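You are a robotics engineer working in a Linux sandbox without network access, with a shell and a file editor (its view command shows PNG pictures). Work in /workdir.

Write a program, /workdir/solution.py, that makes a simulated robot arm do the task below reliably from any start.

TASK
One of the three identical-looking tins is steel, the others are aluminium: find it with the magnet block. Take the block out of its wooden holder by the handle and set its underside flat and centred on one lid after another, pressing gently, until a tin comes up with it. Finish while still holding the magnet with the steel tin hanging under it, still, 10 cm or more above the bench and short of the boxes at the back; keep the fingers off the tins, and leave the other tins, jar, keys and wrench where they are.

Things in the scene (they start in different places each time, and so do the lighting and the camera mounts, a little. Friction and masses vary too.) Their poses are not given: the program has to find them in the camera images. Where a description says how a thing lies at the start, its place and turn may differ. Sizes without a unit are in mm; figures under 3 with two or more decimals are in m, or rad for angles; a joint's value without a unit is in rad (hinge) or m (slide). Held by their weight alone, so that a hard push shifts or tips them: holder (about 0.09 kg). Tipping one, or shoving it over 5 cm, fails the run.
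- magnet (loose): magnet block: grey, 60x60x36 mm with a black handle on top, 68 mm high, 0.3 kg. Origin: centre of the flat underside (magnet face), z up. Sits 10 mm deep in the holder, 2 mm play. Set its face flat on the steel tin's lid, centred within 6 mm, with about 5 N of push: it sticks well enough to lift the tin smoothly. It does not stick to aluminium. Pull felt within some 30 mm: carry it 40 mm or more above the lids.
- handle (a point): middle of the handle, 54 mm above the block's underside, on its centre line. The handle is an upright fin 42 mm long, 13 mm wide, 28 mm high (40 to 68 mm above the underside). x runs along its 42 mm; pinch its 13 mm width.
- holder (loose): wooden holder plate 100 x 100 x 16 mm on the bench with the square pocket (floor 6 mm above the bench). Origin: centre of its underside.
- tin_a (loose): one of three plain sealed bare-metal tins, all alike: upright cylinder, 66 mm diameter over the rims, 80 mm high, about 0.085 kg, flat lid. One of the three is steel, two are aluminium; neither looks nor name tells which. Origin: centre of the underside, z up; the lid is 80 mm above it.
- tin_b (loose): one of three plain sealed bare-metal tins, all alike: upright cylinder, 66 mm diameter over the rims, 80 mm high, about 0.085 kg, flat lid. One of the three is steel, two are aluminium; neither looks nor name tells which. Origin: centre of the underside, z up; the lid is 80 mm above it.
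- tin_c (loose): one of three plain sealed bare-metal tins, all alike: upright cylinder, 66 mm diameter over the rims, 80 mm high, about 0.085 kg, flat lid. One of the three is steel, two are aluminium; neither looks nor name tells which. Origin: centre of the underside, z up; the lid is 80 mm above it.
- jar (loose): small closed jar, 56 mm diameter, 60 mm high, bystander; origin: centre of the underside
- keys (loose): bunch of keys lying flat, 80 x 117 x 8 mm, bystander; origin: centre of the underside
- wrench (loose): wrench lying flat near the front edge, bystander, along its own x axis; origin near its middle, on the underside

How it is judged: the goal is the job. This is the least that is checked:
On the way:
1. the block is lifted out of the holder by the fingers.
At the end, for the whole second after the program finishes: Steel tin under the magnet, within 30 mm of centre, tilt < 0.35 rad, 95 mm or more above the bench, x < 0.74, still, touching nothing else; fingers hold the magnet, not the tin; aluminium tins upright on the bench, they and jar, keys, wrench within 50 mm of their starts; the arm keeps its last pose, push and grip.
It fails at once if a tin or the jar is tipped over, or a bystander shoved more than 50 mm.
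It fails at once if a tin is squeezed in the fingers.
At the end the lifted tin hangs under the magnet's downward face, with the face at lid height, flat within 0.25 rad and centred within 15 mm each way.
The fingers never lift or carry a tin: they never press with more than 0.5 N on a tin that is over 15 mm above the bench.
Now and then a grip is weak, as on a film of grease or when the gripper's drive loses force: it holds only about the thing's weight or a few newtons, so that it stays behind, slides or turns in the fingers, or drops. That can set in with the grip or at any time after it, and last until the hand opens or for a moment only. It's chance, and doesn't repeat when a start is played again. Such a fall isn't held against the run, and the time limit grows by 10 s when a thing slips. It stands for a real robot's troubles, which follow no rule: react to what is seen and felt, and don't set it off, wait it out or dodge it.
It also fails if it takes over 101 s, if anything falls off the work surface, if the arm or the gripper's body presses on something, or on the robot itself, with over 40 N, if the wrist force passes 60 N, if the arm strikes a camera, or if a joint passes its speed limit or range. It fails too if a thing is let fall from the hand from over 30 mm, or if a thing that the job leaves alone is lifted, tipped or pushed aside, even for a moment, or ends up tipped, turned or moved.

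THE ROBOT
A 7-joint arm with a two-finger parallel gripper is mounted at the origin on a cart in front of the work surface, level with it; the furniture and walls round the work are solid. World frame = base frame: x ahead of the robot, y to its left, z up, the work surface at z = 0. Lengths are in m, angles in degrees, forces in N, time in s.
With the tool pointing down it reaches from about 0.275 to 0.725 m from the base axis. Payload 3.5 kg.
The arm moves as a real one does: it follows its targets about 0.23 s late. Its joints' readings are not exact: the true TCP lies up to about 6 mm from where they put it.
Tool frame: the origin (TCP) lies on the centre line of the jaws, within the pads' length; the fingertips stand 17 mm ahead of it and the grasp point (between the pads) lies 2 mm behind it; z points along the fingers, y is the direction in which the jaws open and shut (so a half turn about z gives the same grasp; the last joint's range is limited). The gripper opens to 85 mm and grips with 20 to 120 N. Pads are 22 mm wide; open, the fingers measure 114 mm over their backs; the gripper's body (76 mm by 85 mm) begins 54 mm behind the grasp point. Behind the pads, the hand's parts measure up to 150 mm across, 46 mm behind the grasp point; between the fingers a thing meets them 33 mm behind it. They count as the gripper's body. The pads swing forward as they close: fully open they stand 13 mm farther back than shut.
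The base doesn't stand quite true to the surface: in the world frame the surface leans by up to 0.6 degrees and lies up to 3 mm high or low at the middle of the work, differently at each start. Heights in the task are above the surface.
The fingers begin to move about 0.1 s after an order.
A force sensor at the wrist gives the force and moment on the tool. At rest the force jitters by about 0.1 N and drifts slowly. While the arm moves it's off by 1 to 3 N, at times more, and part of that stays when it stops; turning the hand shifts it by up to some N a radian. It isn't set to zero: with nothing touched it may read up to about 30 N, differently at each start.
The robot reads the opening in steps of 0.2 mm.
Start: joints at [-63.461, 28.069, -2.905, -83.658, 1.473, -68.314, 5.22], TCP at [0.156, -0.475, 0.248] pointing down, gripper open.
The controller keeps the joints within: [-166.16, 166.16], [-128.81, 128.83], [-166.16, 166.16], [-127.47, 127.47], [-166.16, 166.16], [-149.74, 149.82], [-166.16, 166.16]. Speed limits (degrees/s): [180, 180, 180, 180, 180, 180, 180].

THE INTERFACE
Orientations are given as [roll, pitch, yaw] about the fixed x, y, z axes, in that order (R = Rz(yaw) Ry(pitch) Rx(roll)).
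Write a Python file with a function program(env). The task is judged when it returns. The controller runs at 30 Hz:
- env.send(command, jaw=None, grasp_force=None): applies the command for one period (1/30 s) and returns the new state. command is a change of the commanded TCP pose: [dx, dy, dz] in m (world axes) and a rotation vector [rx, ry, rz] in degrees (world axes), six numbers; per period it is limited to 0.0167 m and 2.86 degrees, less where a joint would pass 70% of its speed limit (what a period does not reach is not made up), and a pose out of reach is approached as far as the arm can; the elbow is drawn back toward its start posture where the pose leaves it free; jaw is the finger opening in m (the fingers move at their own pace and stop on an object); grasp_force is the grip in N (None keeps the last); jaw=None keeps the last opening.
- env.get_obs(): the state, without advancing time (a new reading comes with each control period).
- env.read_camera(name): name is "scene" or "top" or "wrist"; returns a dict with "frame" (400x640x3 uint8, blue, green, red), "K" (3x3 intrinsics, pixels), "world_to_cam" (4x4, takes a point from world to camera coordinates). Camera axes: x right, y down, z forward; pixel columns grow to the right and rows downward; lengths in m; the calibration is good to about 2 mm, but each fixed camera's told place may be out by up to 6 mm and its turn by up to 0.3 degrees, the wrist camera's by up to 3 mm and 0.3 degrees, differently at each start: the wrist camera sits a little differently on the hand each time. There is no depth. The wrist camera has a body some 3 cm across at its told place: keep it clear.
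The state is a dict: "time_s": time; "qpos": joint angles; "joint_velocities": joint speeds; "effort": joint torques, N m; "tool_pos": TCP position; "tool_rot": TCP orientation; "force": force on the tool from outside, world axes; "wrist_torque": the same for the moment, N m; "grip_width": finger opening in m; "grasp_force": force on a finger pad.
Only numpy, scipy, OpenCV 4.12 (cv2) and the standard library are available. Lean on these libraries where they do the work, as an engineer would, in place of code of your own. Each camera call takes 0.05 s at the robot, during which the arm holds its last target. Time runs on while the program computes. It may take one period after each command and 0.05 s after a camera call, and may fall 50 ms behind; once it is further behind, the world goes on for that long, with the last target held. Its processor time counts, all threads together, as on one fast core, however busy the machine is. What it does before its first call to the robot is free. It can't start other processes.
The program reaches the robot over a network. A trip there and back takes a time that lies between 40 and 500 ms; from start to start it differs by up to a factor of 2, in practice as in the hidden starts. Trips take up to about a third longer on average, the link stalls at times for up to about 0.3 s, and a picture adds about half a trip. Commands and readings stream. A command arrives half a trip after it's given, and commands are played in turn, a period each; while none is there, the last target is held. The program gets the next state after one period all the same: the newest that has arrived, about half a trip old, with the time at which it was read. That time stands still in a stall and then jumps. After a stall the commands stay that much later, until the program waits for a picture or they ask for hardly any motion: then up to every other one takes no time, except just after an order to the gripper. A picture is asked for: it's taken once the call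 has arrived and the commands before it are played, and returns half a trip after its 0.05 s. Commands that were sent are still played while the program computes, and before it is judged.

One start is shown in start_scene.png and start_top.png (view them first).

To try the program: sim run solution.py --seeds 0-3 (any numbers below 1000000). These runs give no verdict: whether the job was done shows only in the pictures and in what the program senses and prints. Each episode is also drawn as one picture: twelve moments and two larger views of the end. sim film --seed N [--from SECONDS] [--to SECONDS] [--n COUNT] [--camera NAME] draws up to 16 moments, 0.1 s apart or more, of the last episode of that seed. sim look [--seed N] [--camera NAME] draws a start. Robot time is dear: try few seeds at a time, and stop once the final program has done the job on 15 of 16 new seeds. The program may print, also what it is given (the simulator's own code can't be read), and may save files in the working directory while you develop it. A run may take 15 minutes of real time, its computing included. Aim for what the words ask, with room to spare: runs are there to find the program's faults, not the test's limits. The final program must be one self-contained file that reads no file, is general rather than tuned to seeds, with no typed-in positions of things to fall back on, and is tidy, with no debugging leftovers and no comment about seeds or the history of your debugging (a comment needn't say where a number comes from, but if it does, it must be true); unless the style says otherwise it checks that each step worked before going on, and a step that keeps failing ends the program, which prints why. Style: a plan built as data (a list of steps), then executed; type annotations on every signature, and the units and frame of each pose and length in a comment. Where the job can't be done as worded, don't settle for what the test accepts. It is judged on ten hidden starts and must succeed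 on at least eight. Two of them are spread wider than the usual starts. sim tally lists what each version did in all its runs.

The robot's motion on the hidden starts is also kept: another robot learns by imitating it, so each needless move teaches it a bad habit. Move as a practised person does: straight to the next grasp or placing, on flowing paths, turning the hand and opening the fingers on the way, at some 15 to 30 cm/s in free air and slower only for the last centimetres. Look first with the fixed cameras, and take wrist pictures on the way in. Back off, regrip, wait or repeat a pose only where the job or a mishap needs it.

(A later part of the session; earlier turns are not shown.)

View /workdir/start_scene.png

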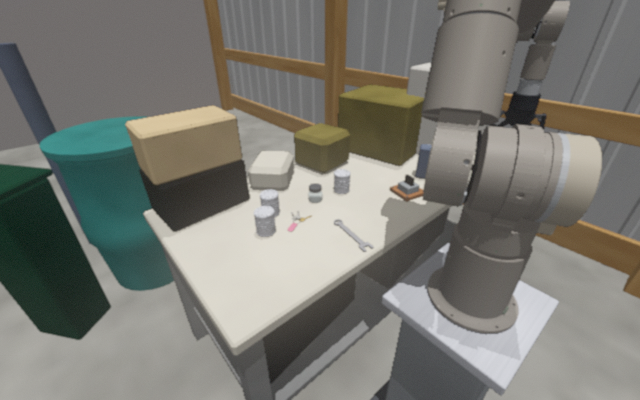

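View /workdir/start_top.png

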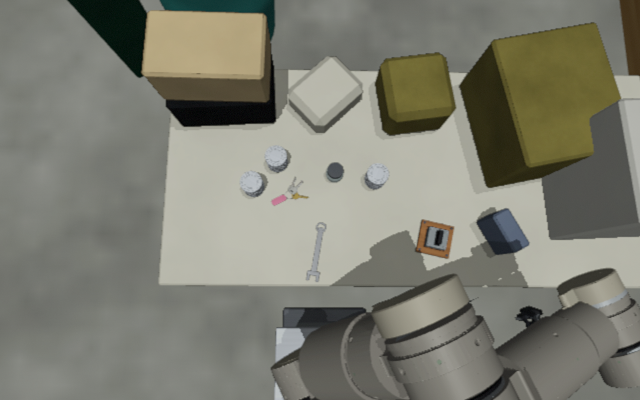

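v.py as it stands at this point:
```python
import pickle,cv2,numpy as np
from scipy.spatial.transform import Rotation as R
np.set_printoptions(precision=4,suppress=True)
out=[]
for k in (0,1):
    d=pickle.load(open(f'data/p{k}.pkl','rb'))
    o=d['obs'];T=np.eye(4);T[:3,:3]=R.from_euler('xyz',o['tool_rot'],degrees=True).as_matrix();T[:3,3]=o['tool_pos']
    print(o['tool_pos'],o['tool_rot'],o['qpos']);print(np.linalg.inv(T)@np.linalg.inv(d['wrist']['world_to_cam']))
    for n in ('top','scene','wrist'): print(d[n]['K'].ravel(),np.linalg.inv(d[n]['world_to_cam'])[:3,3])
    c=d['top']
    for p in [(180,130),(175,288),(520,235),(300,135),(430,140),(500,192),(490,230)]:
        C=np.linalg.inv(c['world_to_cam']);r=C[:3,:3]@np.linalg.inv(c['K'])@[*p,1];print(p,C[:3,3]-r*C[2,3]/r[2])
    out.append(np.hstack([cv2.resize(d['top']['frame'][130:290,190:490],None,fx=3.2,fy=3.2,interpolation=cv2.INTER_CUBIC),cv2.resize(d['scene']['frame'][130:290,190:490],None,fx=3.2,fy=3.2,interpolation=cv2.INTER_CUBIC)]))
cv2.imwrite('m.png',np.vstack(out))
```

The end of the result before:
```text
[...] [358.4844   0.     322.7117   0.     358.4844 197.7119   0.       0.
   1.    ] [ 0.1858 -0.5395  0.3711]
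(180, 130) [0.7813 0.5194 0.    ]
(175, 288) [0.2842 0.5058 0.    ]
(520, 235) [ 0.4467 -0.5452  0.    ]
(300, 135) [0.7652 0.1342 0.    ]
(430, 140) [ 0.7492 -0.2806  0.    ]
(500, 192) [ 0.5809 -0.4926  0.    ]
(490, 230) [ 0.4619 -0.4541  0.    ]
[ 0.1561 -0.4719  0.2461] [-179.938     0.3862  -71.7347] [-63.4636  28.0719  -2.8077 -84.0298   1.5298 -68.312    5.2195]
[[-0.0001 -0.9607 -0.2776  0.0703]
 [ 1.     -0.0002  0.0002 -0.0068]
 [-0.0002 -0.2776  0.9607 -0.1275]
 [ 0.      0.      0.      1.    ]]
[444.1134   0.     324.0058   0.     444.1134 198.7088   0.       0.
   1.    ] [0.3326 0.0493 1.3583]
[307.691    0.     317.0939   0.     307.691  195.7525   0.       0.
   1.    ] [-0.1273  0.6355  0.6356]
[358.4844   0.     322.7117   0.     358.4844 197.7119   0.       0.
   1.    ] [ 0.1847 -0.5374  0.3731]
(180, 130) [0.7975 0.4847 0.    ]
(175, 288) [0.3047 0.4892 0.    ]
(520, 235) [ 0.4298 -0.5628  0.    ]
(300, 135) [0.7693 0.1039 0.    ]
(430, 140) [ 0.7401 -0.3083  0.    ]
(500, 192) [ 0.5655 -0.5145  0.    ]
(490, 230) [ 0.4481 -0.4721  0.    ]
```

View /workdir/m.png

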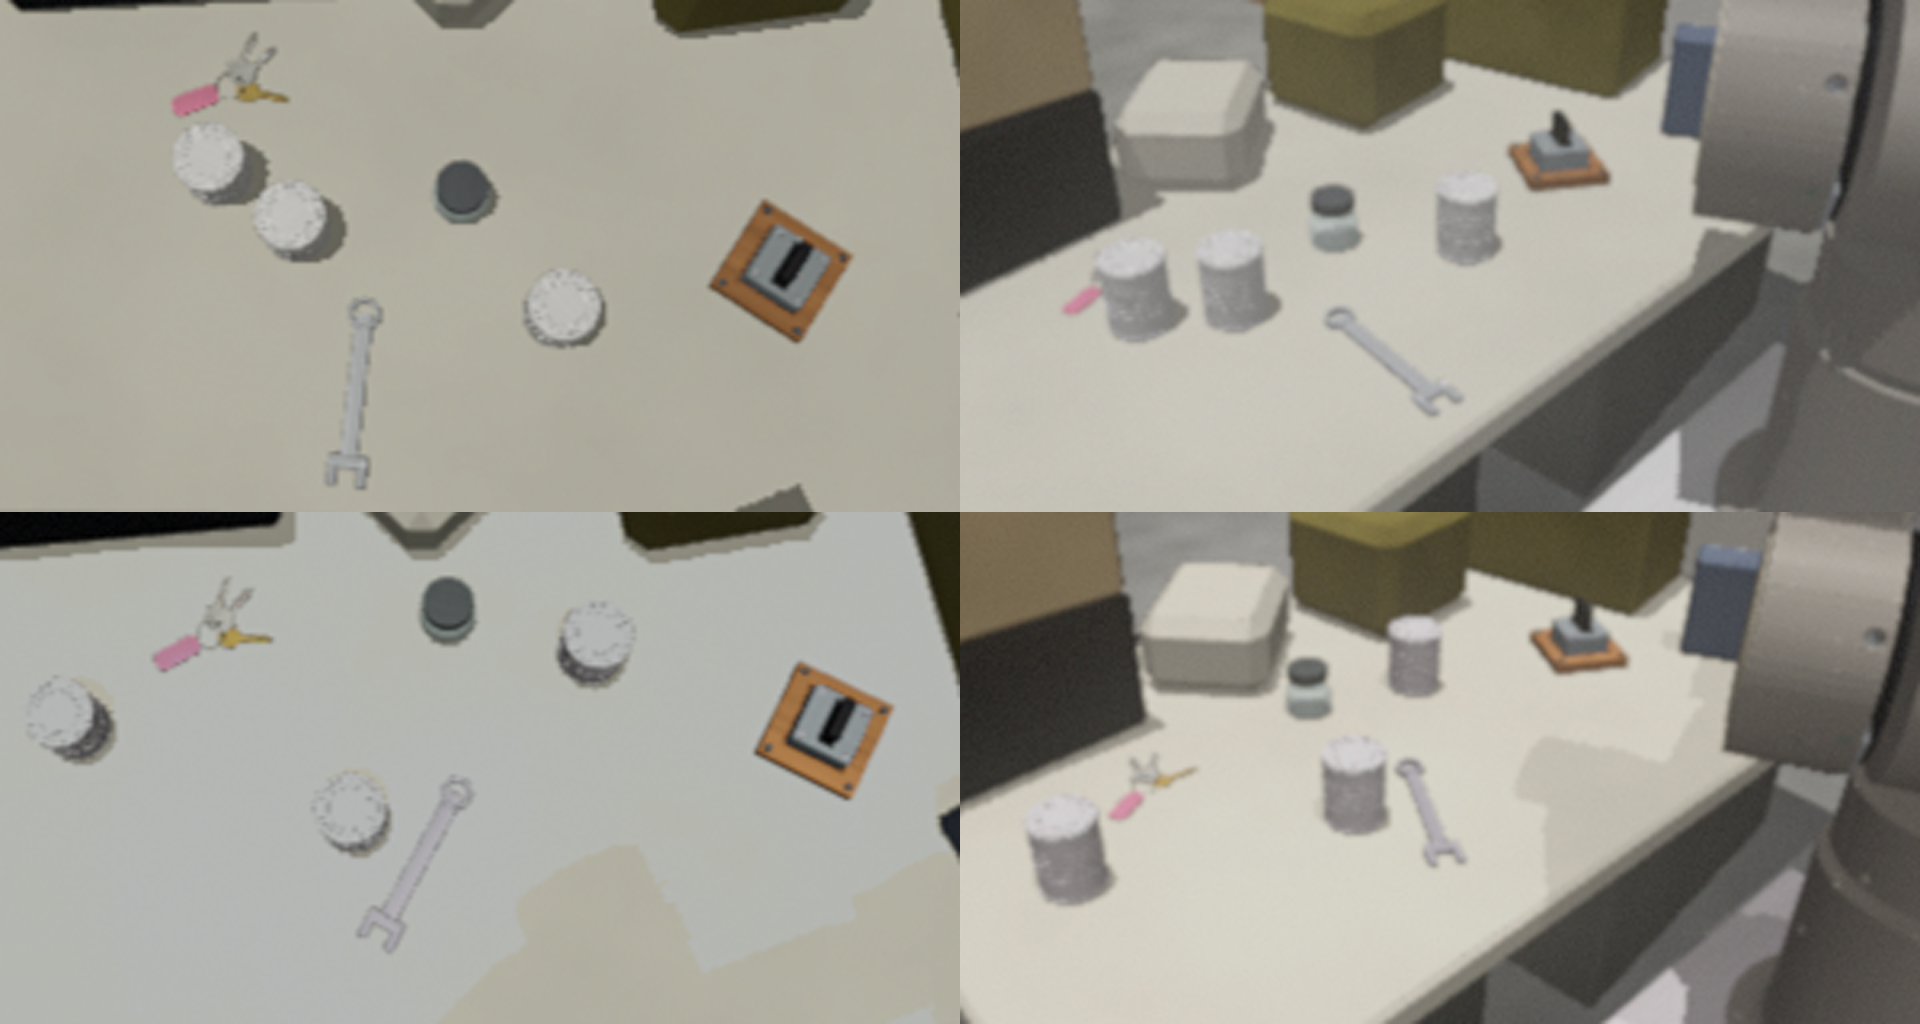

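```bash
cd /workdir; mkdir -p looks; time (for s in $(seq 0 47); do for c in top scene; do f=$(sim look --seed $s --camera $c | awk '{print $2}'); mv $f looks/${c}_$s.png; done; done); python3 -c "
import cv2,numpy as np
I=[cv2.imread(f'looks/top_{i}.png')[110:300,160:540] for i in range(8,48)]
cv2.imwrite('m.png',np.vstack([np.hstack(I[i:i+5]) for i in range(0,40,5)]))"
```

View /workdir/m.png

```text

real	5m19.586s
user	0m6.047s
sys	0m2.614s
```

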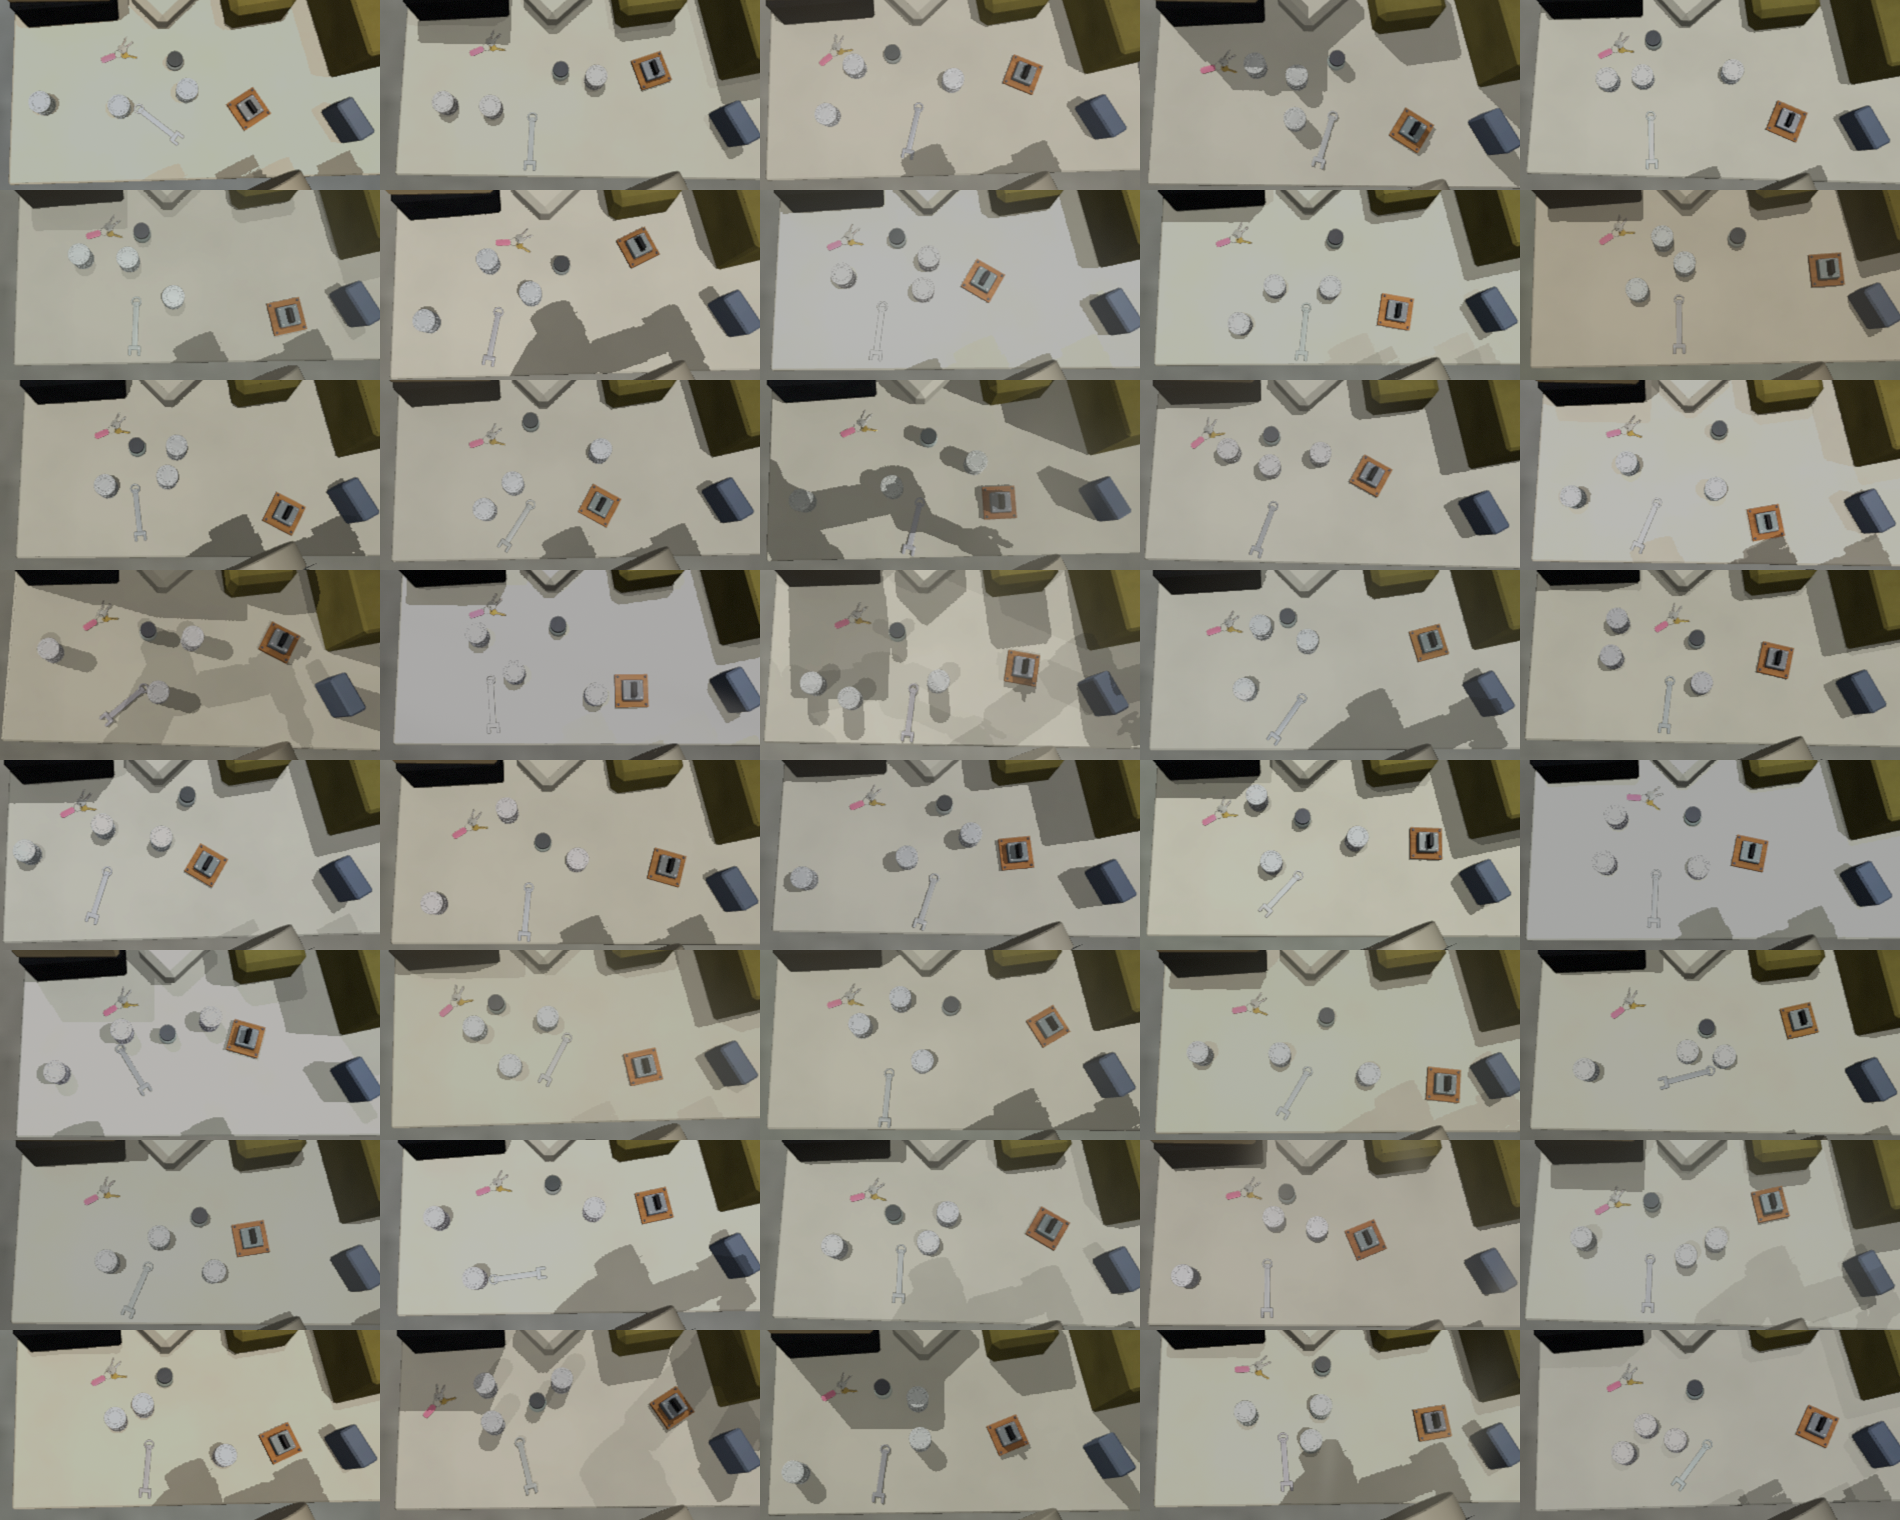

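```bash
cd /workdir; cat > v.py <<'E'
import cv2,numpy as np
rows=[]
for s in (20,11,25,44,24,15,6):
    I=cv2.imread(f'looks/top_{s}.png')[125:275,170:470]
    f=I.astype(np.float32)+8
    L=np.log(f); g=L.mean(2)
    ch=cv2.GaussianBlur(L[...,0]-(L[...,1]*.7+L[...,2]*.3),(0,0),1)
    ch=ch-np.median(ch)
    g8=cv2.cvtColor(I,cv2.COLOR_BGR2GRAY)
    tex=np.abs(np.log(g8+8.)-np.log(cv2.medianBlur(g8,3)+8.))
    S=cv2.imread(f'looks/scene_{s}.png')[140:290,170:470]
    u=lambda a:cv2.cvtColor(np.clip(a,0,255).astype(np.uint8),cv2.COLOR_GRAY2BGR)
    rows.append(np.hstack([I,u(100+ch*900),u(tex*2500),S]))
cv2.imwrite('m.png',cv2.resize(np.vstack(rows),None,fx=1.65,fy=1.65,interpolation=cv2.INTER_CUBIC))
E
python3 v.py
```

View /workdir/m.png

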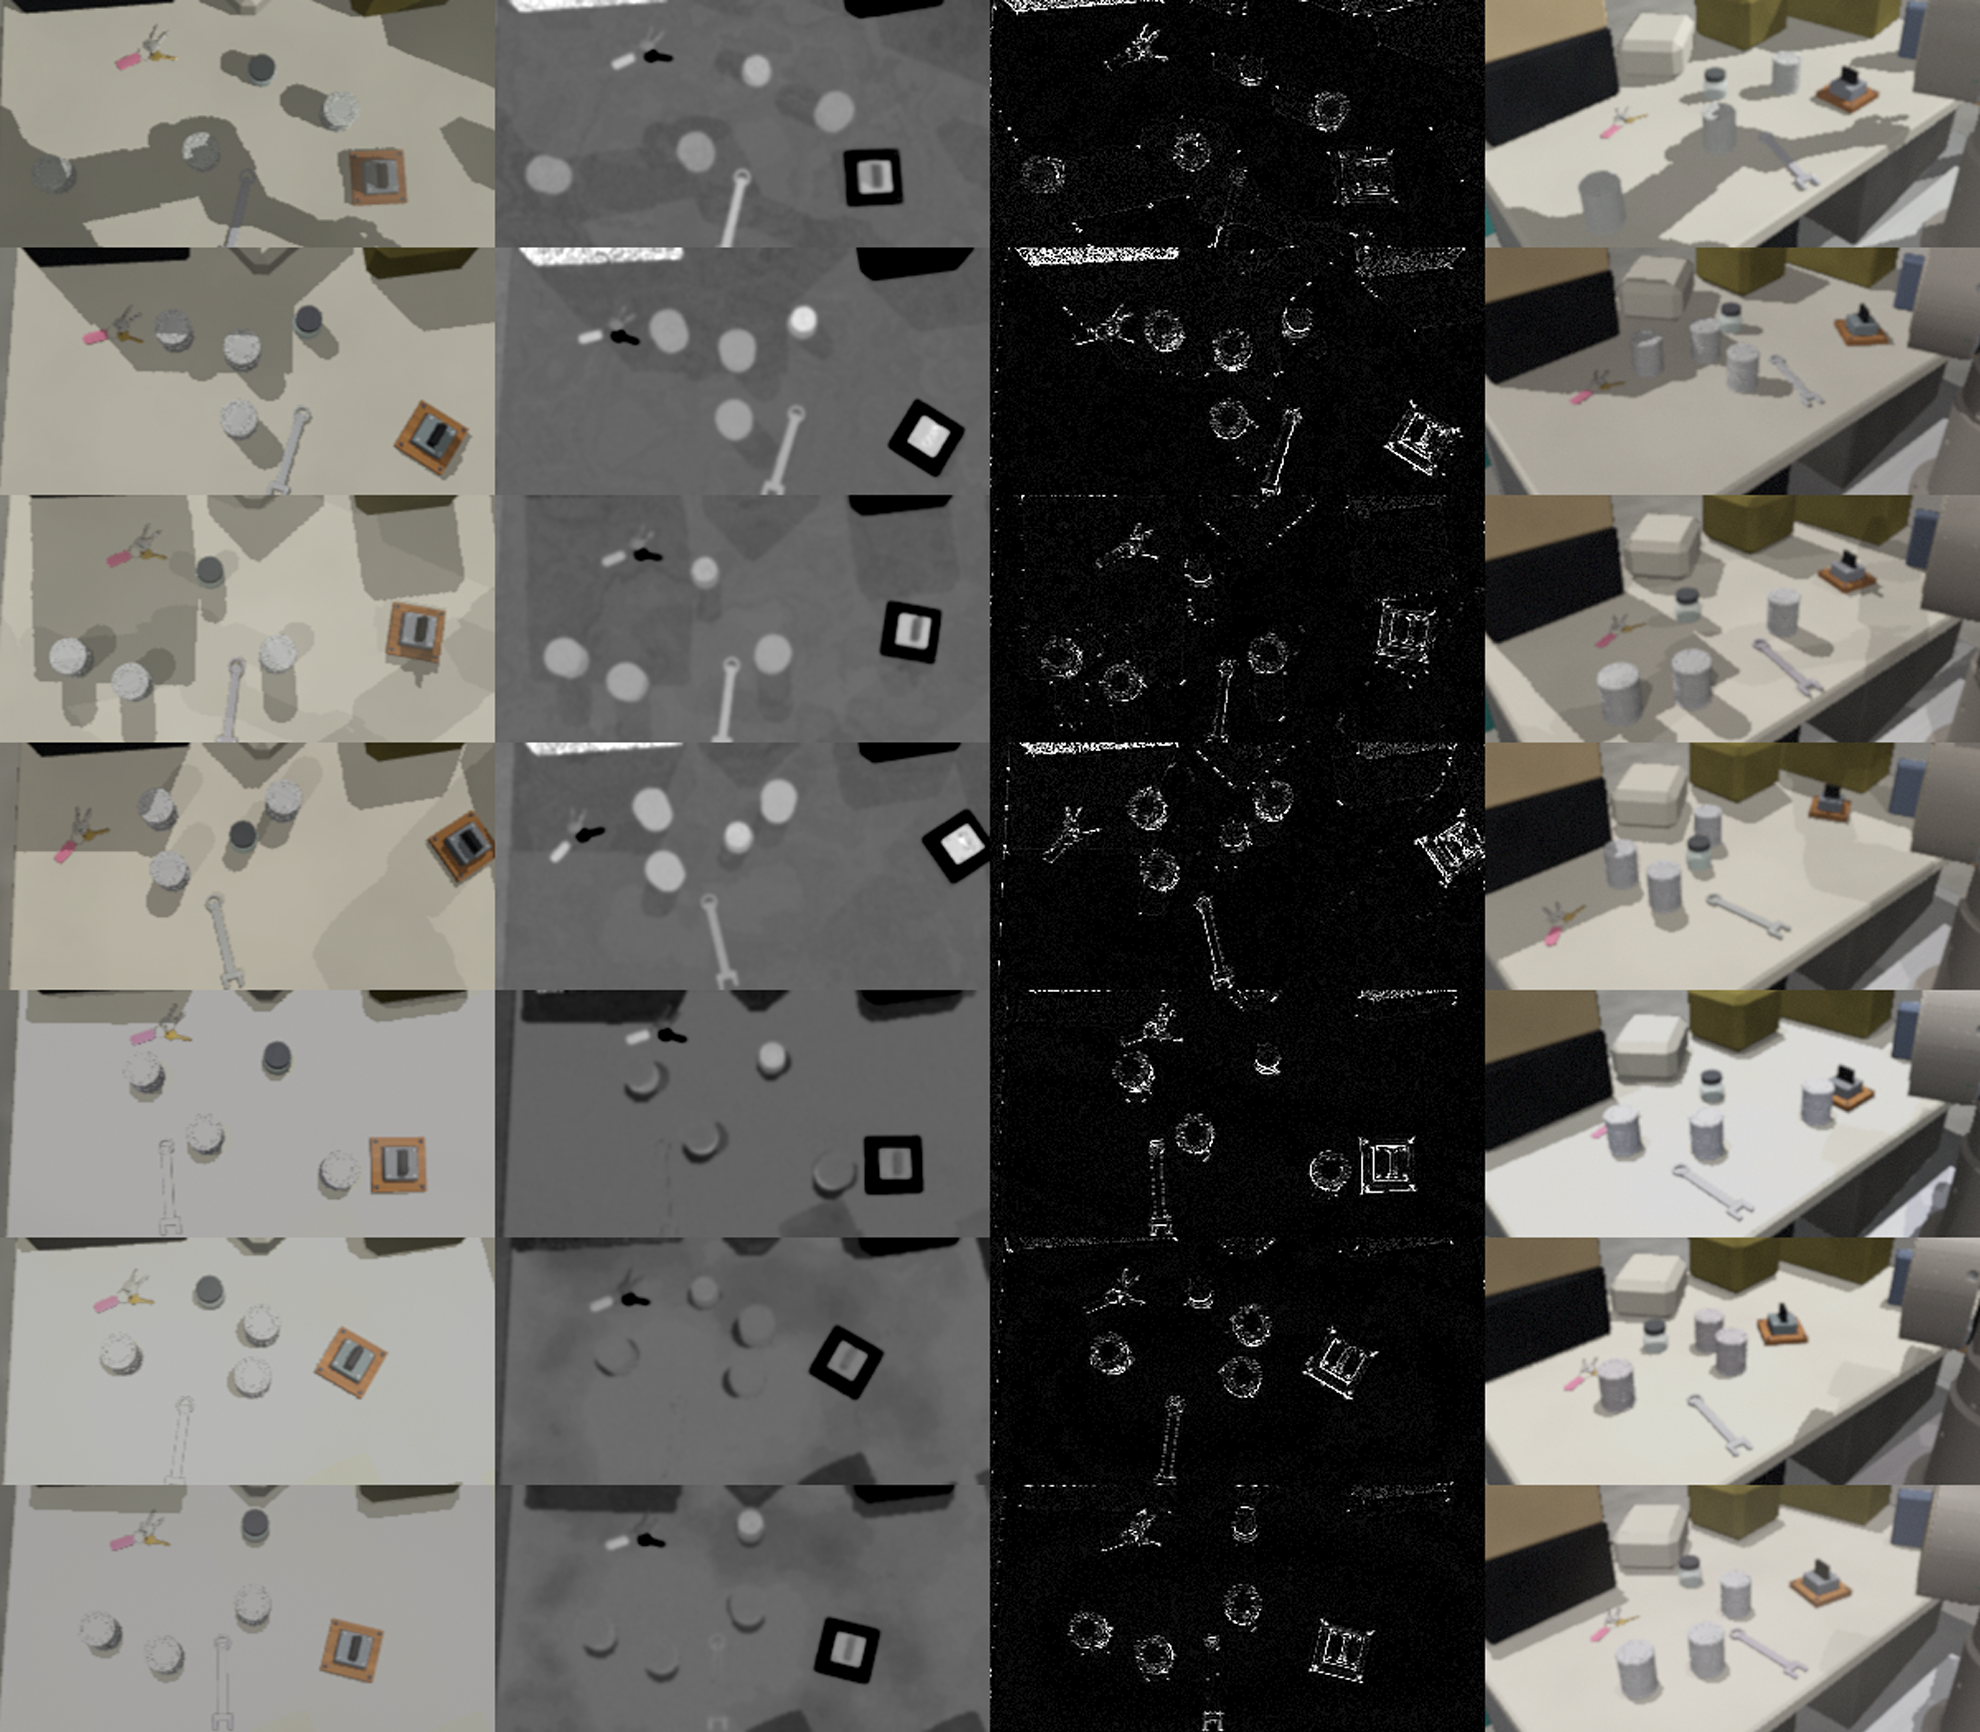

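```bash
cd /workdir; cat > det.py <<'E'
import cv2,numpy as np,pickle,time
from scipy import ndimage
CELL=0.0025; X0,X1,Y0,Y1=0.28,0.78,-0.48,0.56
def plan(cam,img,z):
    P=cam['K']@cam['world_to_cam'][:3]
    H=P@np.array([[0,CELL,X0],[CELL,0,Y0],[0,0,z],[0,0,1]])
    return cv2.warpPerspective(img,H,(int((Y1-Y0)/CELL),int((X1-X0)/CELL)),flags=cv2.INTER_LINEAR|cv2.WARP_INVERSE_MAP)
def tins(cam):
    I=cam['frame'];L=np.log(I.astype(np.float32)+8)
    blue=L[...,0]-.7*L[...,1]-.3*L[...,2]
    g=cv2.cvtColor(I,cv2.COLOR_BGR2GRAY)
    tex=np.abs(np.log(g+np.float32(8))-np.log(cv2.medianBlur(g,3)+np.float32(8)))
    tex=plan(cam,np.clip((tex-.008)/.03,0,1),.08); blue=plan(cam,blue,.08);G=plan(cam,L[...,1],.08)
    red=plan(cam,L[...,2]-L[...,1],.08)
    blue-=np.median(blue);G-=np.median(G);red-=np.median(red)
    v,u=np.mgrid[-22:23,-22:23]*CELL;r=np.hypot(u,v);a=np.arctan2(v,u)
    m=lambda im,k:cv2.filter2D(im,-1,(k/k.sum()).astype(np.float32))
    ring=(r>.021)&(r<.034)
    sec=np.sort([m(tex,ring&(np.cos(a-t)>np.cos(np.pi/6))) for t in np.arange(8)*np.pi/4],axis=0)
    s1=sec[:4].mean(0)-.5*m(tex,r<.013)-.7*m(tex,(r>.04)&(r<.05))
    b=np.clip(blue/.06,0,1)
    s2=m(b,r<.033)-m(b,(r>.036)&(r<.045))
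    col=m((np.abs(red)>.15).astype(np.float32),r<.033)
    dark=m(np.clip((-G-.55)/.3,0,1),r<.02)
    S=s1+.25*s2-col-.2*dark
    out=[]
    for i in range(5):
        j=np.unravel_index(S.argmax(),S.shape);out.append((X0+j[0]*CELL,Y0+j[1]*CELL,S[j],s1[j],s2[j],dark[j]))
        cv2.circle(S,(int(j[1]),int(j[0])),24,-9,-1)
    return np.array(out)
if __name__=='__main__':
    np.set_printoptions(precision=2,suppress=True,linewidth=200)
    cam=pickle.load(open('data/p0.pkl','rb'))['top'];ims=[]
    for s in range(48):
        cam['frame']=cv2.imread(f'looks/top_{s}.png');t=time.time();o=tins(cam)
        print(s,o[:,2],o[:,3],o[:,4],o[:,5],round(time.time()-t,3))
        I=cam['frame'].copy()
        for k,p in enumerate(o[:4]):
            q=cam['K']@cam['world_to_cam'][:3]@[p[0],p[1],.08,1];cv2.circle(I,tuple(np.round(q[:2]/q[2]*16).astype(int)),13*16,(0,0,255) if k<3 else (255,0,0),1,cv2.LINE_AA,4)
        ims.append(I[110:300,170:490])
    cv2.imwrite('m.png',np.vstack([np.hstack(ims[i:i+6]) for i in range(0,48,6)]))
E
python3 det.py
```

View /workdir/m.png

```text
0 [0.51 0.46 0.34 0.11 0.05] [0.28 0.25 0.16 0.06 0.04] [0.91 0.86 0.75 0.68 0.02] [ 0.   -0.    0.    0.58  0.  ] 0.163
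1 [0.57 0.52 0.39 0.14 0.11] [0.33 0.31 0.21 0.07 0.09] [0.94 0.86 0.74 0.74 0.28] [ 0.    0.   -0.    0.55  0.23] 0.144
2 [0.52 0.45 0.39 0.13 0.1 ] [0.3  0.25 0.2  0.07 0.08] [0.89 0.77 0.78 0.32 0.7 ] [ 0.   -0.    0.    0.1   0.75] 0.142
3 [0.56 0.56 0.54 0.1  0.1 ] [0.32 0.33 0.34 0.06 0.07] [0.95 0.89 0.79 0.17 0.1 ] [0. 0. 0. 0. 0.] 0.139
4 [0.38 0.34 0.24 0.14 0.06] [0.33 0.26 0.17 0.08 0.06] [ 0.21  0.31  0.28  0.32 -0.  ] [ 0.    0.   -0.    0.08  0.01] 0.135
5 [0.51 0.49 0.41 0.11 0.1 ] [0.32 0.33 0.24 0.12 0.02] [ 0.75  0.61  0.72 -0.03  0.32] [-0.   -0.   -0.    0.    0.02] 0.135
6 [0.33 0.26 0.26 0.15 0.08] [ 0.31  0.24  0.24  0.07 -0.  ] [0.07 0.09 0.06 0.45 0.33] [ 0.    0.   -0.    0.15  0.  ] 0.134
7 [0.57 0.54 0.47 0.1  0.09] [0.36 0.32 0.31 0.05 0.05] [0.86 0.87 0.67 0.22 0.15] [-0. -0.  0.  0.  0.] 0.134
8 [0.48 0.46 0.39 0.17 0.1 ] [0.28 0.23 0.19 0.12 0.02] [0.81 0.89 0.82 0.25 0.33] [-0.    0.    0.    0.04  0.04] 0.113
9 [0.52 0.51 0.44 0.11 0.07] [0.3  0.32 0.24 0.11 0.16] [0.87 0.76 0.8  0.02 0.34] [0.   0.   0.   0.   0.86] 0.114
10 [0.47 0.46 0.41 0.16 0.07] [0.26 0.26 0.22 0.03 0.04] [0.81 0.79 0.76 0.64 0.13] [ 0.    0.   -0.    0.12  0.01] 0.123
11 [0.54 0.46 0.41 0.11 0.06] [ 0.31  0.25  0.22  0.08 -0.01] [0.91 0.85 0.76 0.72 0.29] [-0.    0.    0.    0.76  0.  ] 0.104
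12 [0.52 0.51 0.48 0.05 0.05] [0.33 0.3  0.27 0.04 0.02] [0.77 0.84 0.81 0.05 0.67] [ 0.   0.   0.  -0.   0.7] 0.109
13 [0.58 0.43 0.37 0.13 0.07] [ 0.35  0.23  0.19 -0.    0.08] [0.93 0.82 0.72 0.69 0.64] [-0.    0.   -0.    0.2   0.47] 0.1
14 [0.55 0.45 0.39 0.16 0.09] [0.34 0.26 0.21 0.21 0.11] [ 0.84  0.73  0.71  0.62 -0.01] [ 0.   -0.    0.    1.    0.11] 0.104
15 [0.31 0.31 0.23 0.06 0.05] [0.29 0.27 0.21 0.06 0.02] [ 0.09  0.15  0.06 -0.01  0.17] [-0.   -0.   -0.    0.    0.04] 0.116
16 [0.51 0.49 0.48 0.16 0.05] [0.33 0.31 0.3  0.17 0.02] [0.72 0.7  0.73 0.32 0.12] [-0.   -0.   -0.    0.43  0.  ] 0.097
17 [0.53 0.52 0.46 0.12 0.09] [0.32 0.31 0.27 0.04 0.06] [0.87 0.84 0.73 0.65 0.58] [-0.   -0.    0.    0.41  0.46] 0.092
18 [0.58 0.58 0.48 0.19 0.09] [0.37 0.36 0.28 0.27 0.11] [0.88 0.87 0.8  0.62 0.31] [0.  0.  0.  1.  0.5] 0.094
19 [0.52 0.52 0.48 0.13 0.11] [0.29 0.3  0.29 0.05 0.09] [0.89 0.87 0.75 0.67 0.08] [-0.    0.   -0.    0.47 -0.  ] 0.097
20 [0.51 0.45 0.37 0.12 0.1 ] [0.31 0.24 0.2  0.06 0.03] [0.77 0.84 0.67 0.62 0.29] [-0.    0.    0.    0.34  0.01] 0.095
21 [0.49 0.47 0.46 0.19 0.02] [ 0.27  0.27  0.25  0.06 -0.02] [0.88 0.8  0.86 0.64 0.25] [0.   0.   0.   0.13 0.08] 0.142
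22 [0.5  0.44 0.39 0.17 0.06] [0.31 0.26 0.21 0.11 0.04] [0.75 0.71 0.71 0.3  0.51] [0.   0.   0.   0.06 0.55] 0.119
23 [0.45 0.37 0.32 0.08 0.08] [0.22 0.17 0.15 0.06 0.02] [0.91 0.79 0.69 0.1  0.69] [0.   0.   0.   0.   0.57] 0.146
24 [0.32 0.28 0.16 0.06 0.04] [0.31 0.26 0.16 0.03 0.04] [ 0.07  0.07  0.01  0.51 -0.  ] [-0.   0.  -0.   0.5  0. ] 0.118
25 [0.46 0.46 0.42 0.2  0.1 ] [0.24 0.23 0.21 0.05 0.02] [0.88 0.91 0.82 0.6  0.67] [-0.    0.    0.    0.    0.29] 0.1
26 [0.47 0.47 0.37 0.19 0.13] [0.26 0.26 0.19 0.08 0.12] [0.87 0.84 0.7  0.67 0.05] [ 0.    0.    0.    0.34 -0.  ] 0.092
27 [0.53 0.42 0.41 0.1  0.08] [0.29 0.21 0.23 0.08 0.05] [0.93 0.84 0.73 0.66 0.13] [-0.    0.    0.    0.72 -0.  ] 0.097
28 [0.37 0.34 0.28 0.11 0.1 ] [0.23 0.22 0.15 0.19 0.05] [0.54 0.45 0.5  0.63 0.73] [-0.    0.   -0.    1.    0.69] 0.099
29 [0.54 0.53 0.43 0.09 0.07] [0.35 0.3  0.25 0.15 0.02] [0.77 0.92 0.72 0.62 0.64] [-0.    0.    0.    1.    0.55] 0.103
30 [0.5  0.46 0.41 0.06 0.06] [0.27 0.25 0.23 0.03 0.05] [0.94 0.83 0.73 0.12 0.67] [-0.   -0.    0.   -0.    0.76] 0.103
31 [0.62 0.43 0.38 0.15 0.06] [0.39 0.23 0.19 0.07 0.03] [0.93 0.82 0.73 0.68 0.1 ] [-0.    0.   -0.    0.44  0.  ] 0.103
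32 [0.33 0.29 0.2  0.09 0.03] [0.31 0.28 0.2  0.03 0.03] [ 0.05  0.04 -0.02  0.55 -0.  ] [ 0.    0.   -0.    0.35  0.01] 0.103
33 [0.27 0.24 0.2  0.13 0.05] [0.22 0.2  0.13 0.05 0.04] [0.22 0.14 0.25 0.56 0.01] [ 0.    0.   -0.    0.27 -0.  ] 0.116
34 [0.44 0.43 0.38 0.18 0.12] [0.21 0.23 0.17 0.06 0.04] [0.93 0.81 0.87 0.53 0.3 ] [-0.   -0.    0.    0.06 -0.  ] 0.149
35 [0.5  0.42 0.38 0.17 0.14] [0.26 0.23 0.18 0.03 0.14] [0.95 0.74 0.78 0.64 0.61] [0.   0.   0.   0.09 0.55] 0.111
36 [0.54 0.5  0.49 0.12 0.05] [0.32 0.3  0.25 0.02 0.  ] [0.86 0.78 0.94 0.55 0.19] [-0.    0.    0.    0.19  0.  ] 0.107
37 [0.49 0.43 0.42 0.18 0.04] [0.29 0.23 0.23 0.18 0.05] [0.78 0.83 0.75 0.29 0.71] [ 0.    0.   -0.    0.38  0.4 ] 0.102
38 [0.57 0.49 0.47 0.11 0.05] [0.36 0.33 0.28 0.07 0.04] [0.86 0.66 0.75 0.57 0.03] [ 0.    0.   -0.    0.48 -0.  ] 0.097
39 [0.45 0.43 0.38 0.12 0.11] [0.27 0.22 0.2  0.06 0.03] [0.73 0.84 0.69 0.22 0.33] [0. 0. 0. 0. 0.] 0.097
40 [0.49 0.44 0.43 0.12 0.07] [0.26 0.23 0.24 0.03 0.05] [0.93 0.81 0.73 0.63 0.06] [ 0.   -0.    0.    0.31  0.  ] 0.101
41 [0.52 0.46 0.42 0.12 0.11] [0.3  0.28 0.2  0.05 0.08] [0.88 0.71 0.85 0.31 0.12] [ 0.   -0.    0.    0.06 -0.  ] 0.102
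42 [0.46 0.4  0.39 0.17 0.13] [0.27 0.22 0.19 0.02 0.05] [0.76 0.75 0.81 0.62 0.31] [-0.  0. -0.  0.  0.] 0.101
43 [0.56 0.54 0.49 0.17 0.15] [0.33 0.32 0.27 0.04 0.04] [0.94 0.86 0.86 0.5  0.43] [ 0. -0.  0.  0.  0.] 0.102
44 [0.49 0.45 0.41 0.13 0.07] [0.3  0.23 0.23 0.1  0.07] [0.74 0.87 0.75 0.68 0.07] [-0.   -0.    0.    0.67  0.01] 0.095
45 [0.49 0.49 0.39 0.07 0.06] [ 0.28  0.26  0.21 -0.    0.05] [0.84 0.92 0.71 0.31 0.08] [0.   0.   0.   0.04 0.01] 0.106
46 [0.44 0.4  0.38 0.19 0.11] [0.22 0.19 0.22 0.14 0.03] [0.88 0.85 0.66 0.22 0.67] [ 0.   -0.    0.   -0.    0.43] 0.106
47 [0.49 0.48 0.47 0.09 0.07] [0.31 0.3  0.28 0.09 0.07] [ 0.73  0.72  0.78 -0.01  0.02] [-0.    0.   -0.    0.    0.02] 0.107
```

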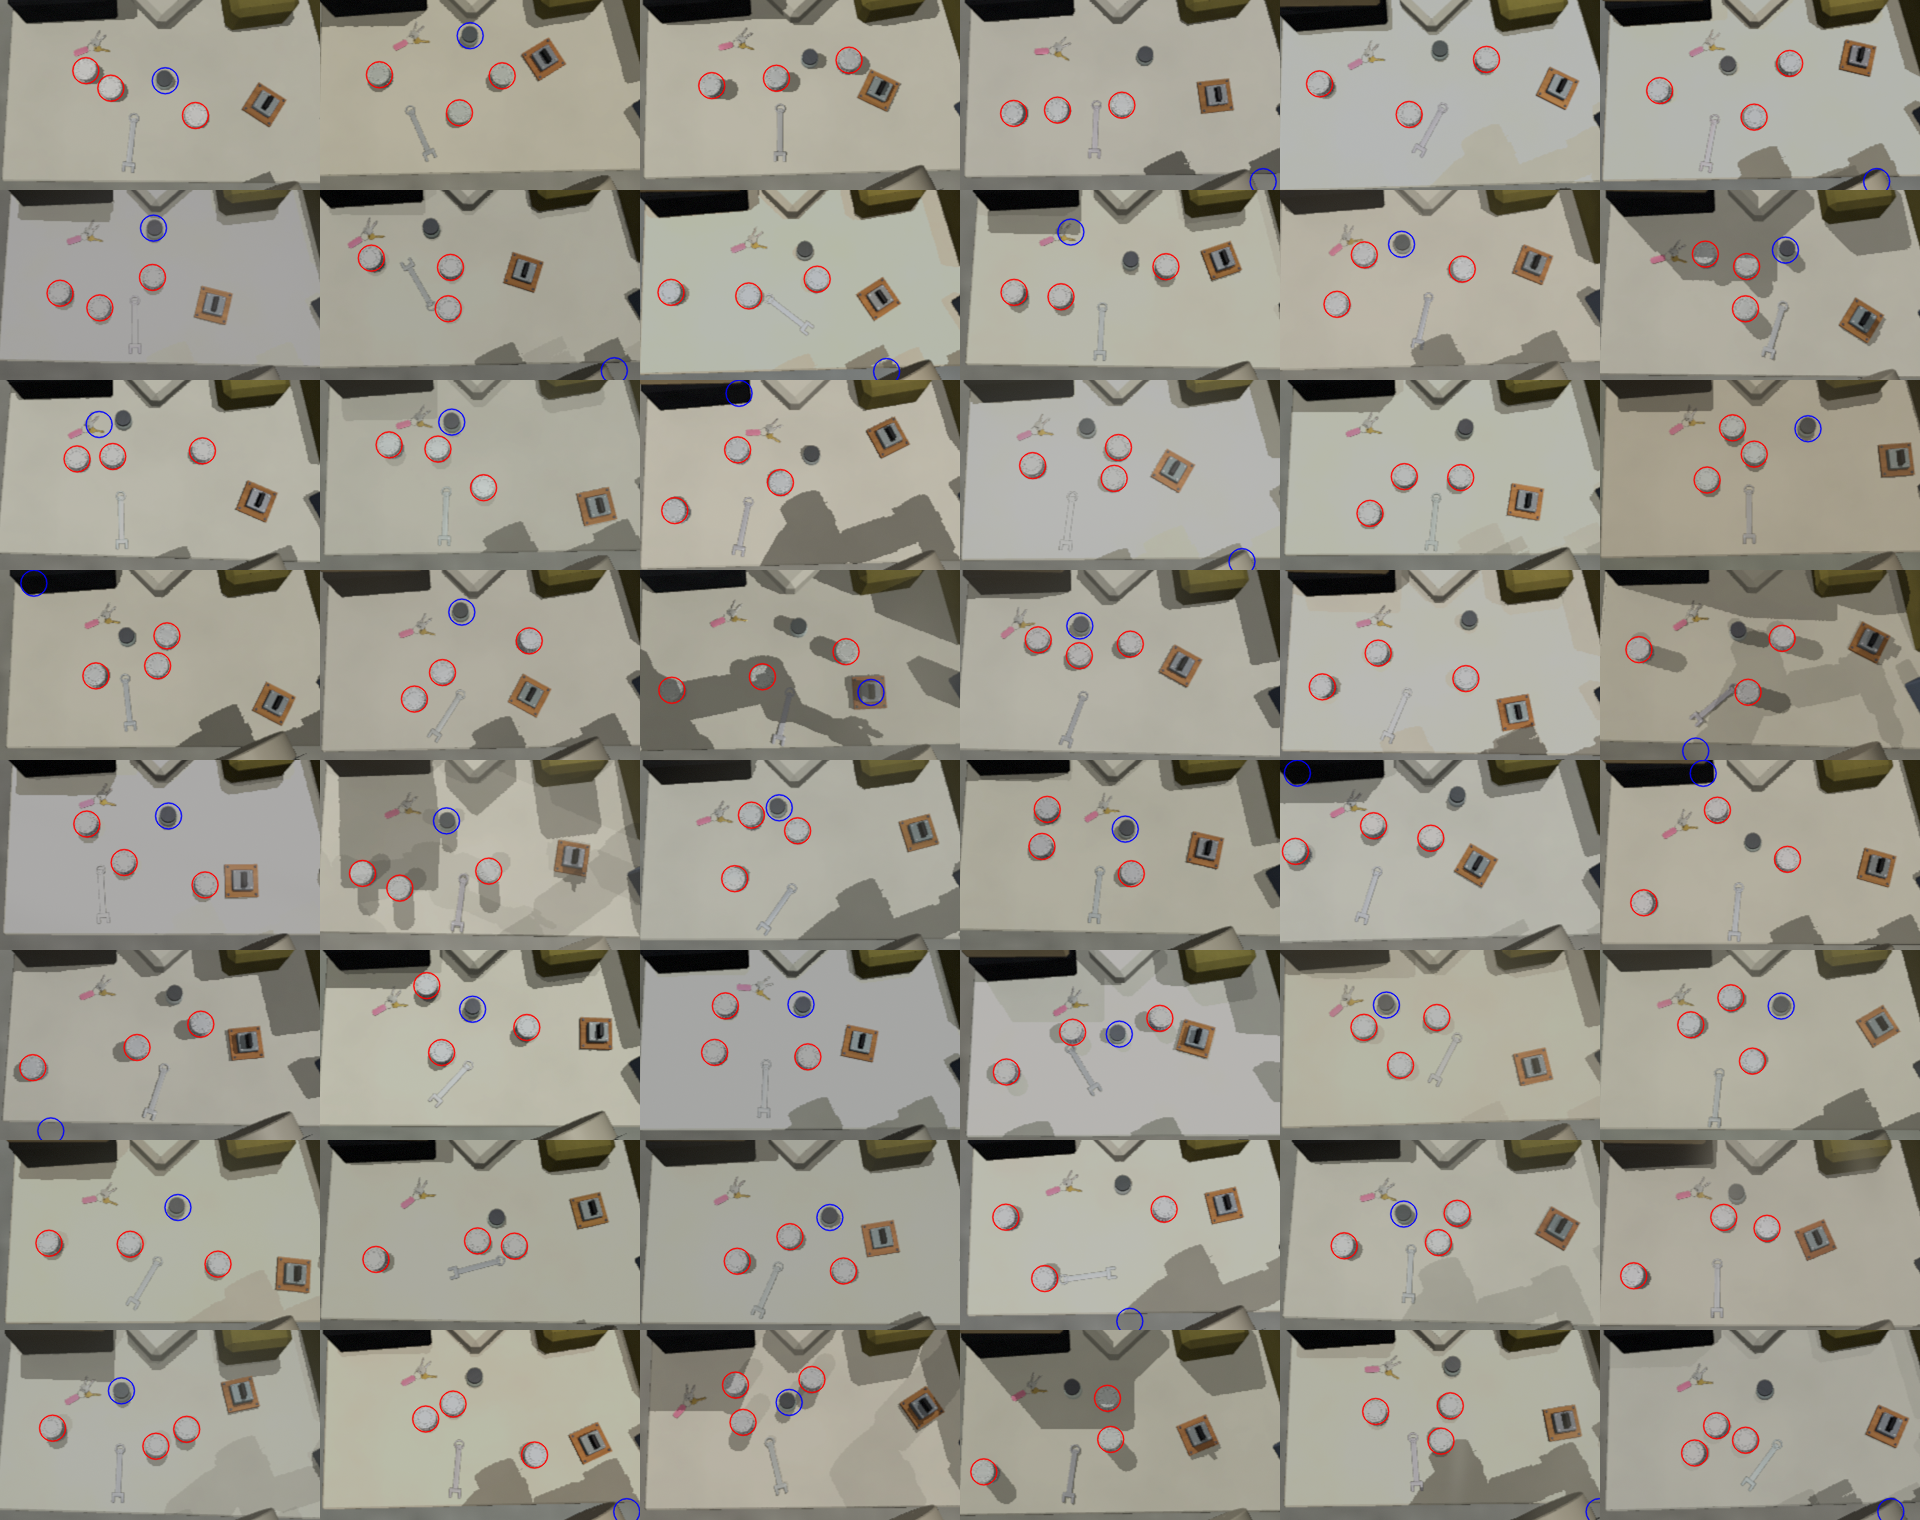

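```bash
cd /workdir; cat > hold.py <<'E'
def holder(cam):
    L=np.log(cam['frame'].astype(np.float32)+8)
    red=plan(cam,L[...,2]-L[...,1],.016); red-=np.median(red)
    yel=plan(cam,L[...,1]-L[...,0],.016); yel-=np.median(yel)
    m=((red>.17)&(yel>.08)).astype(np.uint8)
    cs,_=cv2.findContours(m,cv2.RETR_EXTERNAL,cv2.CHAIN_APPROX_NONE)
    c=max(cs,key=cv2.contourArea);(u,v),(w,h),a=cv2.minAreaRect(c)
    xy=np.array([X0+v*CELL,Y0+u*CELL]);yaw=-np.radians(a)
    G=plan(cam,L[...,1],.070);sc=[]
    for k in (0,1):
        t=yaw+k*np.pi/2;s=np.linspace(-.02,.02,15)
        sc.append(ndimage.map_coordinates(G,[v+s*np.cos(t)/CELL,u+s*np.sin(t)/CELL],order=1).mean())
    yaw+=np.argmin(sc)*np.pi/2;yaw=(yaw+np.pi/2)%np.pi-np.pi/2
    return xy,yaw,(w*CELL,h*CELL,sc)
E
(sed '/^if __name__/,$d' det.py; cat hold.py) > lib0.py
python3 - <<'E'
from lib0 import *
cam=pickle.load(open('data/p0.pkl','rb'))['top']
for s in range(48):
    cam['frame']=cv2.imread(f'looks/top_{s}.png');xy,yaw,(w,h,sc)=holder(cam);print(s,xy.round(3),round(np.degrees(yaw)),round(w,3),round(h,3),np.round(sc[0]-sc[1],2))
E
cat lib0.py - > ex1.py <<'E'
from scipy.spatial.transform import Rotation as R
import os
def program(env):
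    log=[];pics=[]
    o=env.get_obs();st={'p':o['tool_pos'].copy(),'r':R.from_euler('xyz',o['tool_rot'],degrees=True),'o':o,'tag':''}
    def step(p,r=None,**k):
        r=st['r'] if r is None else r
        o=env.send(np.r_[p-st['p'],(r*st['r'].inv()).as_rotvec(degrees=True)],**k);st.update(p=np.array(p),r=r,o=o);log.append((st['tag'],st['p'],o))
    def move(p,yaw=None,v=.2,**k):
        p0,r0=st['p'],st['r'];p=np.array(p);w=np.zeros(3) if yaw is None else (R.from_euler('xyz',[np.pi,0,yaw])*r0.inv()).as_rotvec()
        n=int(30*max(np.linalg.norm(p-p0)/v,np.linalg.norm(w)/.8,.3)*1.2)+1
        for i in range(1,n+1):
            s=i/n;s=s*s*(3-2*s);step(p0+(p-p0)*s,R.from_rotvec(w*s)*r0,**k)
    def wait(t,**k):
        for i in range(int(t*30)):step(st['p'],**k)
    def pic(n,tag):
        c=env.read_camera(n);pics.append((tag,n,c,env.get_obs(),st['p']));return c
    cam=pic('top','start');T=tins(cam)[:3,:2];xy,yaw,_=holder(cam);T=T[np.argsort(T[:,1])];print(xy,yaw,T)
    st['tag']='approach';move([*xy,.14],yaw,jaw=.05);pic('wrist','above0');wait(.7);pic('wrist','above1')
    st['tag']='down';move([*xy,.064],v=.1);wait(.6);pic('wrist','at')
    st['tag']='close';wait(1.5,jaw=0,grasp_force=60);pic('wrist','closed')
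    st['tag']='lift';move([*xy,.195],v=.15);wait(.7);pic('wrist','lifted')
    ex=np.array([np.cos(yaw),np.sin(yaw)])
    for i,t in enumerate(T):
        st['tag']=f'go{i}';move([*(t-.03*ex),.195]);pic('wrist',f'back{i}');move([*t,.19]);wait(.7);pic('wrist',f'over{i}')
        st['tag']=f'dn{i}';move([*t,.152],v=.06);wait(.7);f0=st['o']['force'][2]
        st['tag']=f'creep{i}'
        while st['o']['force'][2]-f0<3 and st['p'][2]>.12: step(st['p']-[0,0,.005/30])
        st['tag']=f'hold{i}';wait(1.);pic('wrist',f'on{i}')
        st['tag']=f'up{i}';move([*t,.19],v=.08);wait(.7);pic('wrist',f'up{i}');pic('scene',f'up{i}')
        if st['o']['force'][2]-f0<-.6 and i<2: print('maybe steel',i)
        c=pics[-2][2]
        if i==STOP:break
    pickle.dump((log,pics),open(f'data/e{len(os.listdir("data"))}.pkl','wb'))
STOP=0
E
sim run ex1.py --seeds 1; ls data pics
```

```text
0 [ 0.509 -0.279] -34 0.098 0.101 -0.84
1 [ 0.652 -0.159] 32 0.1 0.103 0.4
2 [ 0.553 -0.202] -27 0.098 0.098 -0.72
3 [ 0.535 -0.253] 6 0.098 0.099 0.3
4 [ 0.559 -0.323] -27 0.1 0.102 -0.82
5 [ 0.655 -0.265] -14 0.098 0.099 -0.6
6 [ 0.475 -0.123] -14 0.096 0.098 -0.39
7 [ 0.578 -0.094] -18 0.099 0.101 -0.75
8 [ 0.495 -0.2  ] 33 0.098 0.1 0.38
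9 [ 0.615 -0.274] 18 0.098 0.1 0.31
10 [ 0.602 -0.248] -23 0.097 0.099 -0.55
11 [ 0.43  -0.268] -33 0.1 0.101 -0.71
12 [ 0.457 -0.254] -24 0.098 0.098 -0.57
13 [ 0.442 -0.314] 12 0.099 0.101 0.25
14 [ 0.658 -0.234] 27 0.1 0.101 0.46
15 [ 0.551 -0.123] -30 0.099 0.1 -0.3
16 [ 0.456 -0.22 ] -10 0.099 0.099 -0.52
17 [ 0.586 -0.382] 4 0.1 0.1 0.3
18 [ 0.42  -0.305] -28 0.099 0.099 -0.69
19 [ 0.444 -0.111] -29 0.097 0.097 -0.54
20 [ 0.454 -0.17 ] 3 0.097 0.097 0.15
21 [ 0.536 -0.147] -30 0.097 0.099 -0.45
22 [ 0.393 -0.189] 9 0.098 0.099 0.44
23 [ 0.609 -0.298] -28 0.098 0.099 -0.66
24 [ 0.459 -0.209] 0 0.098 0.098 0.26
25 [ 0.528 -0.243] -10 0.096 0.097 -0.36
26 [ 0.608 -0.328] 15 0.097 0.099 0.27
27 [ 0.554 -0.222] -13 0.098 0.099 -0.67
28 [ 0.506 -0.071] -31 0.098 0.1 -0.71
29 [ 0.5   -0.317] -16 0.1 0.099 -0.56
30 [ 0.544 -0.224] 6 0.098 0.1 0.48
31 [ 0.574 -0.318] -2 0.099 0.098 -0.31
32 [ 0.543 -0.144] -12 0.099 0.099 -0.89
33 [ 0.558 -0.194] -16 0.099 0.1 -0.74
34 [ 0.471 -0.244] 12 0.098 0.1 0.24
35 [ 0.597 -0.326] 31 0.097 0.1 0.26
36 [ 0.417 -0.364] -6 0.101 0.099 -0.32
37 [ 0.615 -0.298] 13 0.098 0.099 0.56
38 [ 0.527 -0.207] 9 0.1 0.101 0.44
39 [ 0.632 -0.283] 12 0.1 0.101 0.47
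40 [ 0.559 -0.323] -32 0.1 0.102 -0.37
41 [ 0.523 -0.131] 23 0.098 0.098 0.34
42 [ 0.635 -0.209] 12 0.099 0.098 0.33
43 [ 0.482 -0.297] 25 0.099 0.1 0.25
44 [ 0.593 -0.338] 33 0.098 0.103 0.3
45 [ 0.507 -0.198] 22 0.099 0.1 0.68
46 [ 0.545 -0.336] 9 0.099 0.101 0.24
47 [ 0.534 -0.351] -25 0.103 0.103 -0.64
seed 1: ran (24.82 s, 0.07 s of it while the program computed)
  peaks (forces smoothed over 0.04 s; joint_speed as a share of its limit): {'wrist_N': 28.11, 'joint_speed': 0.21}
  printed:
    [ 0.61020618 -0.17563375] 0.545655075746335 [[ 0.55   -0.04  ]
     [ 0.445   0.085 ]
     [ 0.5575  0.315 ]]
    maybe steel 0
seed 1 drawn, picture: /workdir/pics/film_3_1.png
1 run
data:
e2.pkl
p0.pkl
p1.pkl

pics:
film_3_1.png
look_1.png
look_10.png
look_2.png
look_3.png
look_4.png
look_5.png
look_6.png
look_7.png
look_8.png
look_9.png
```

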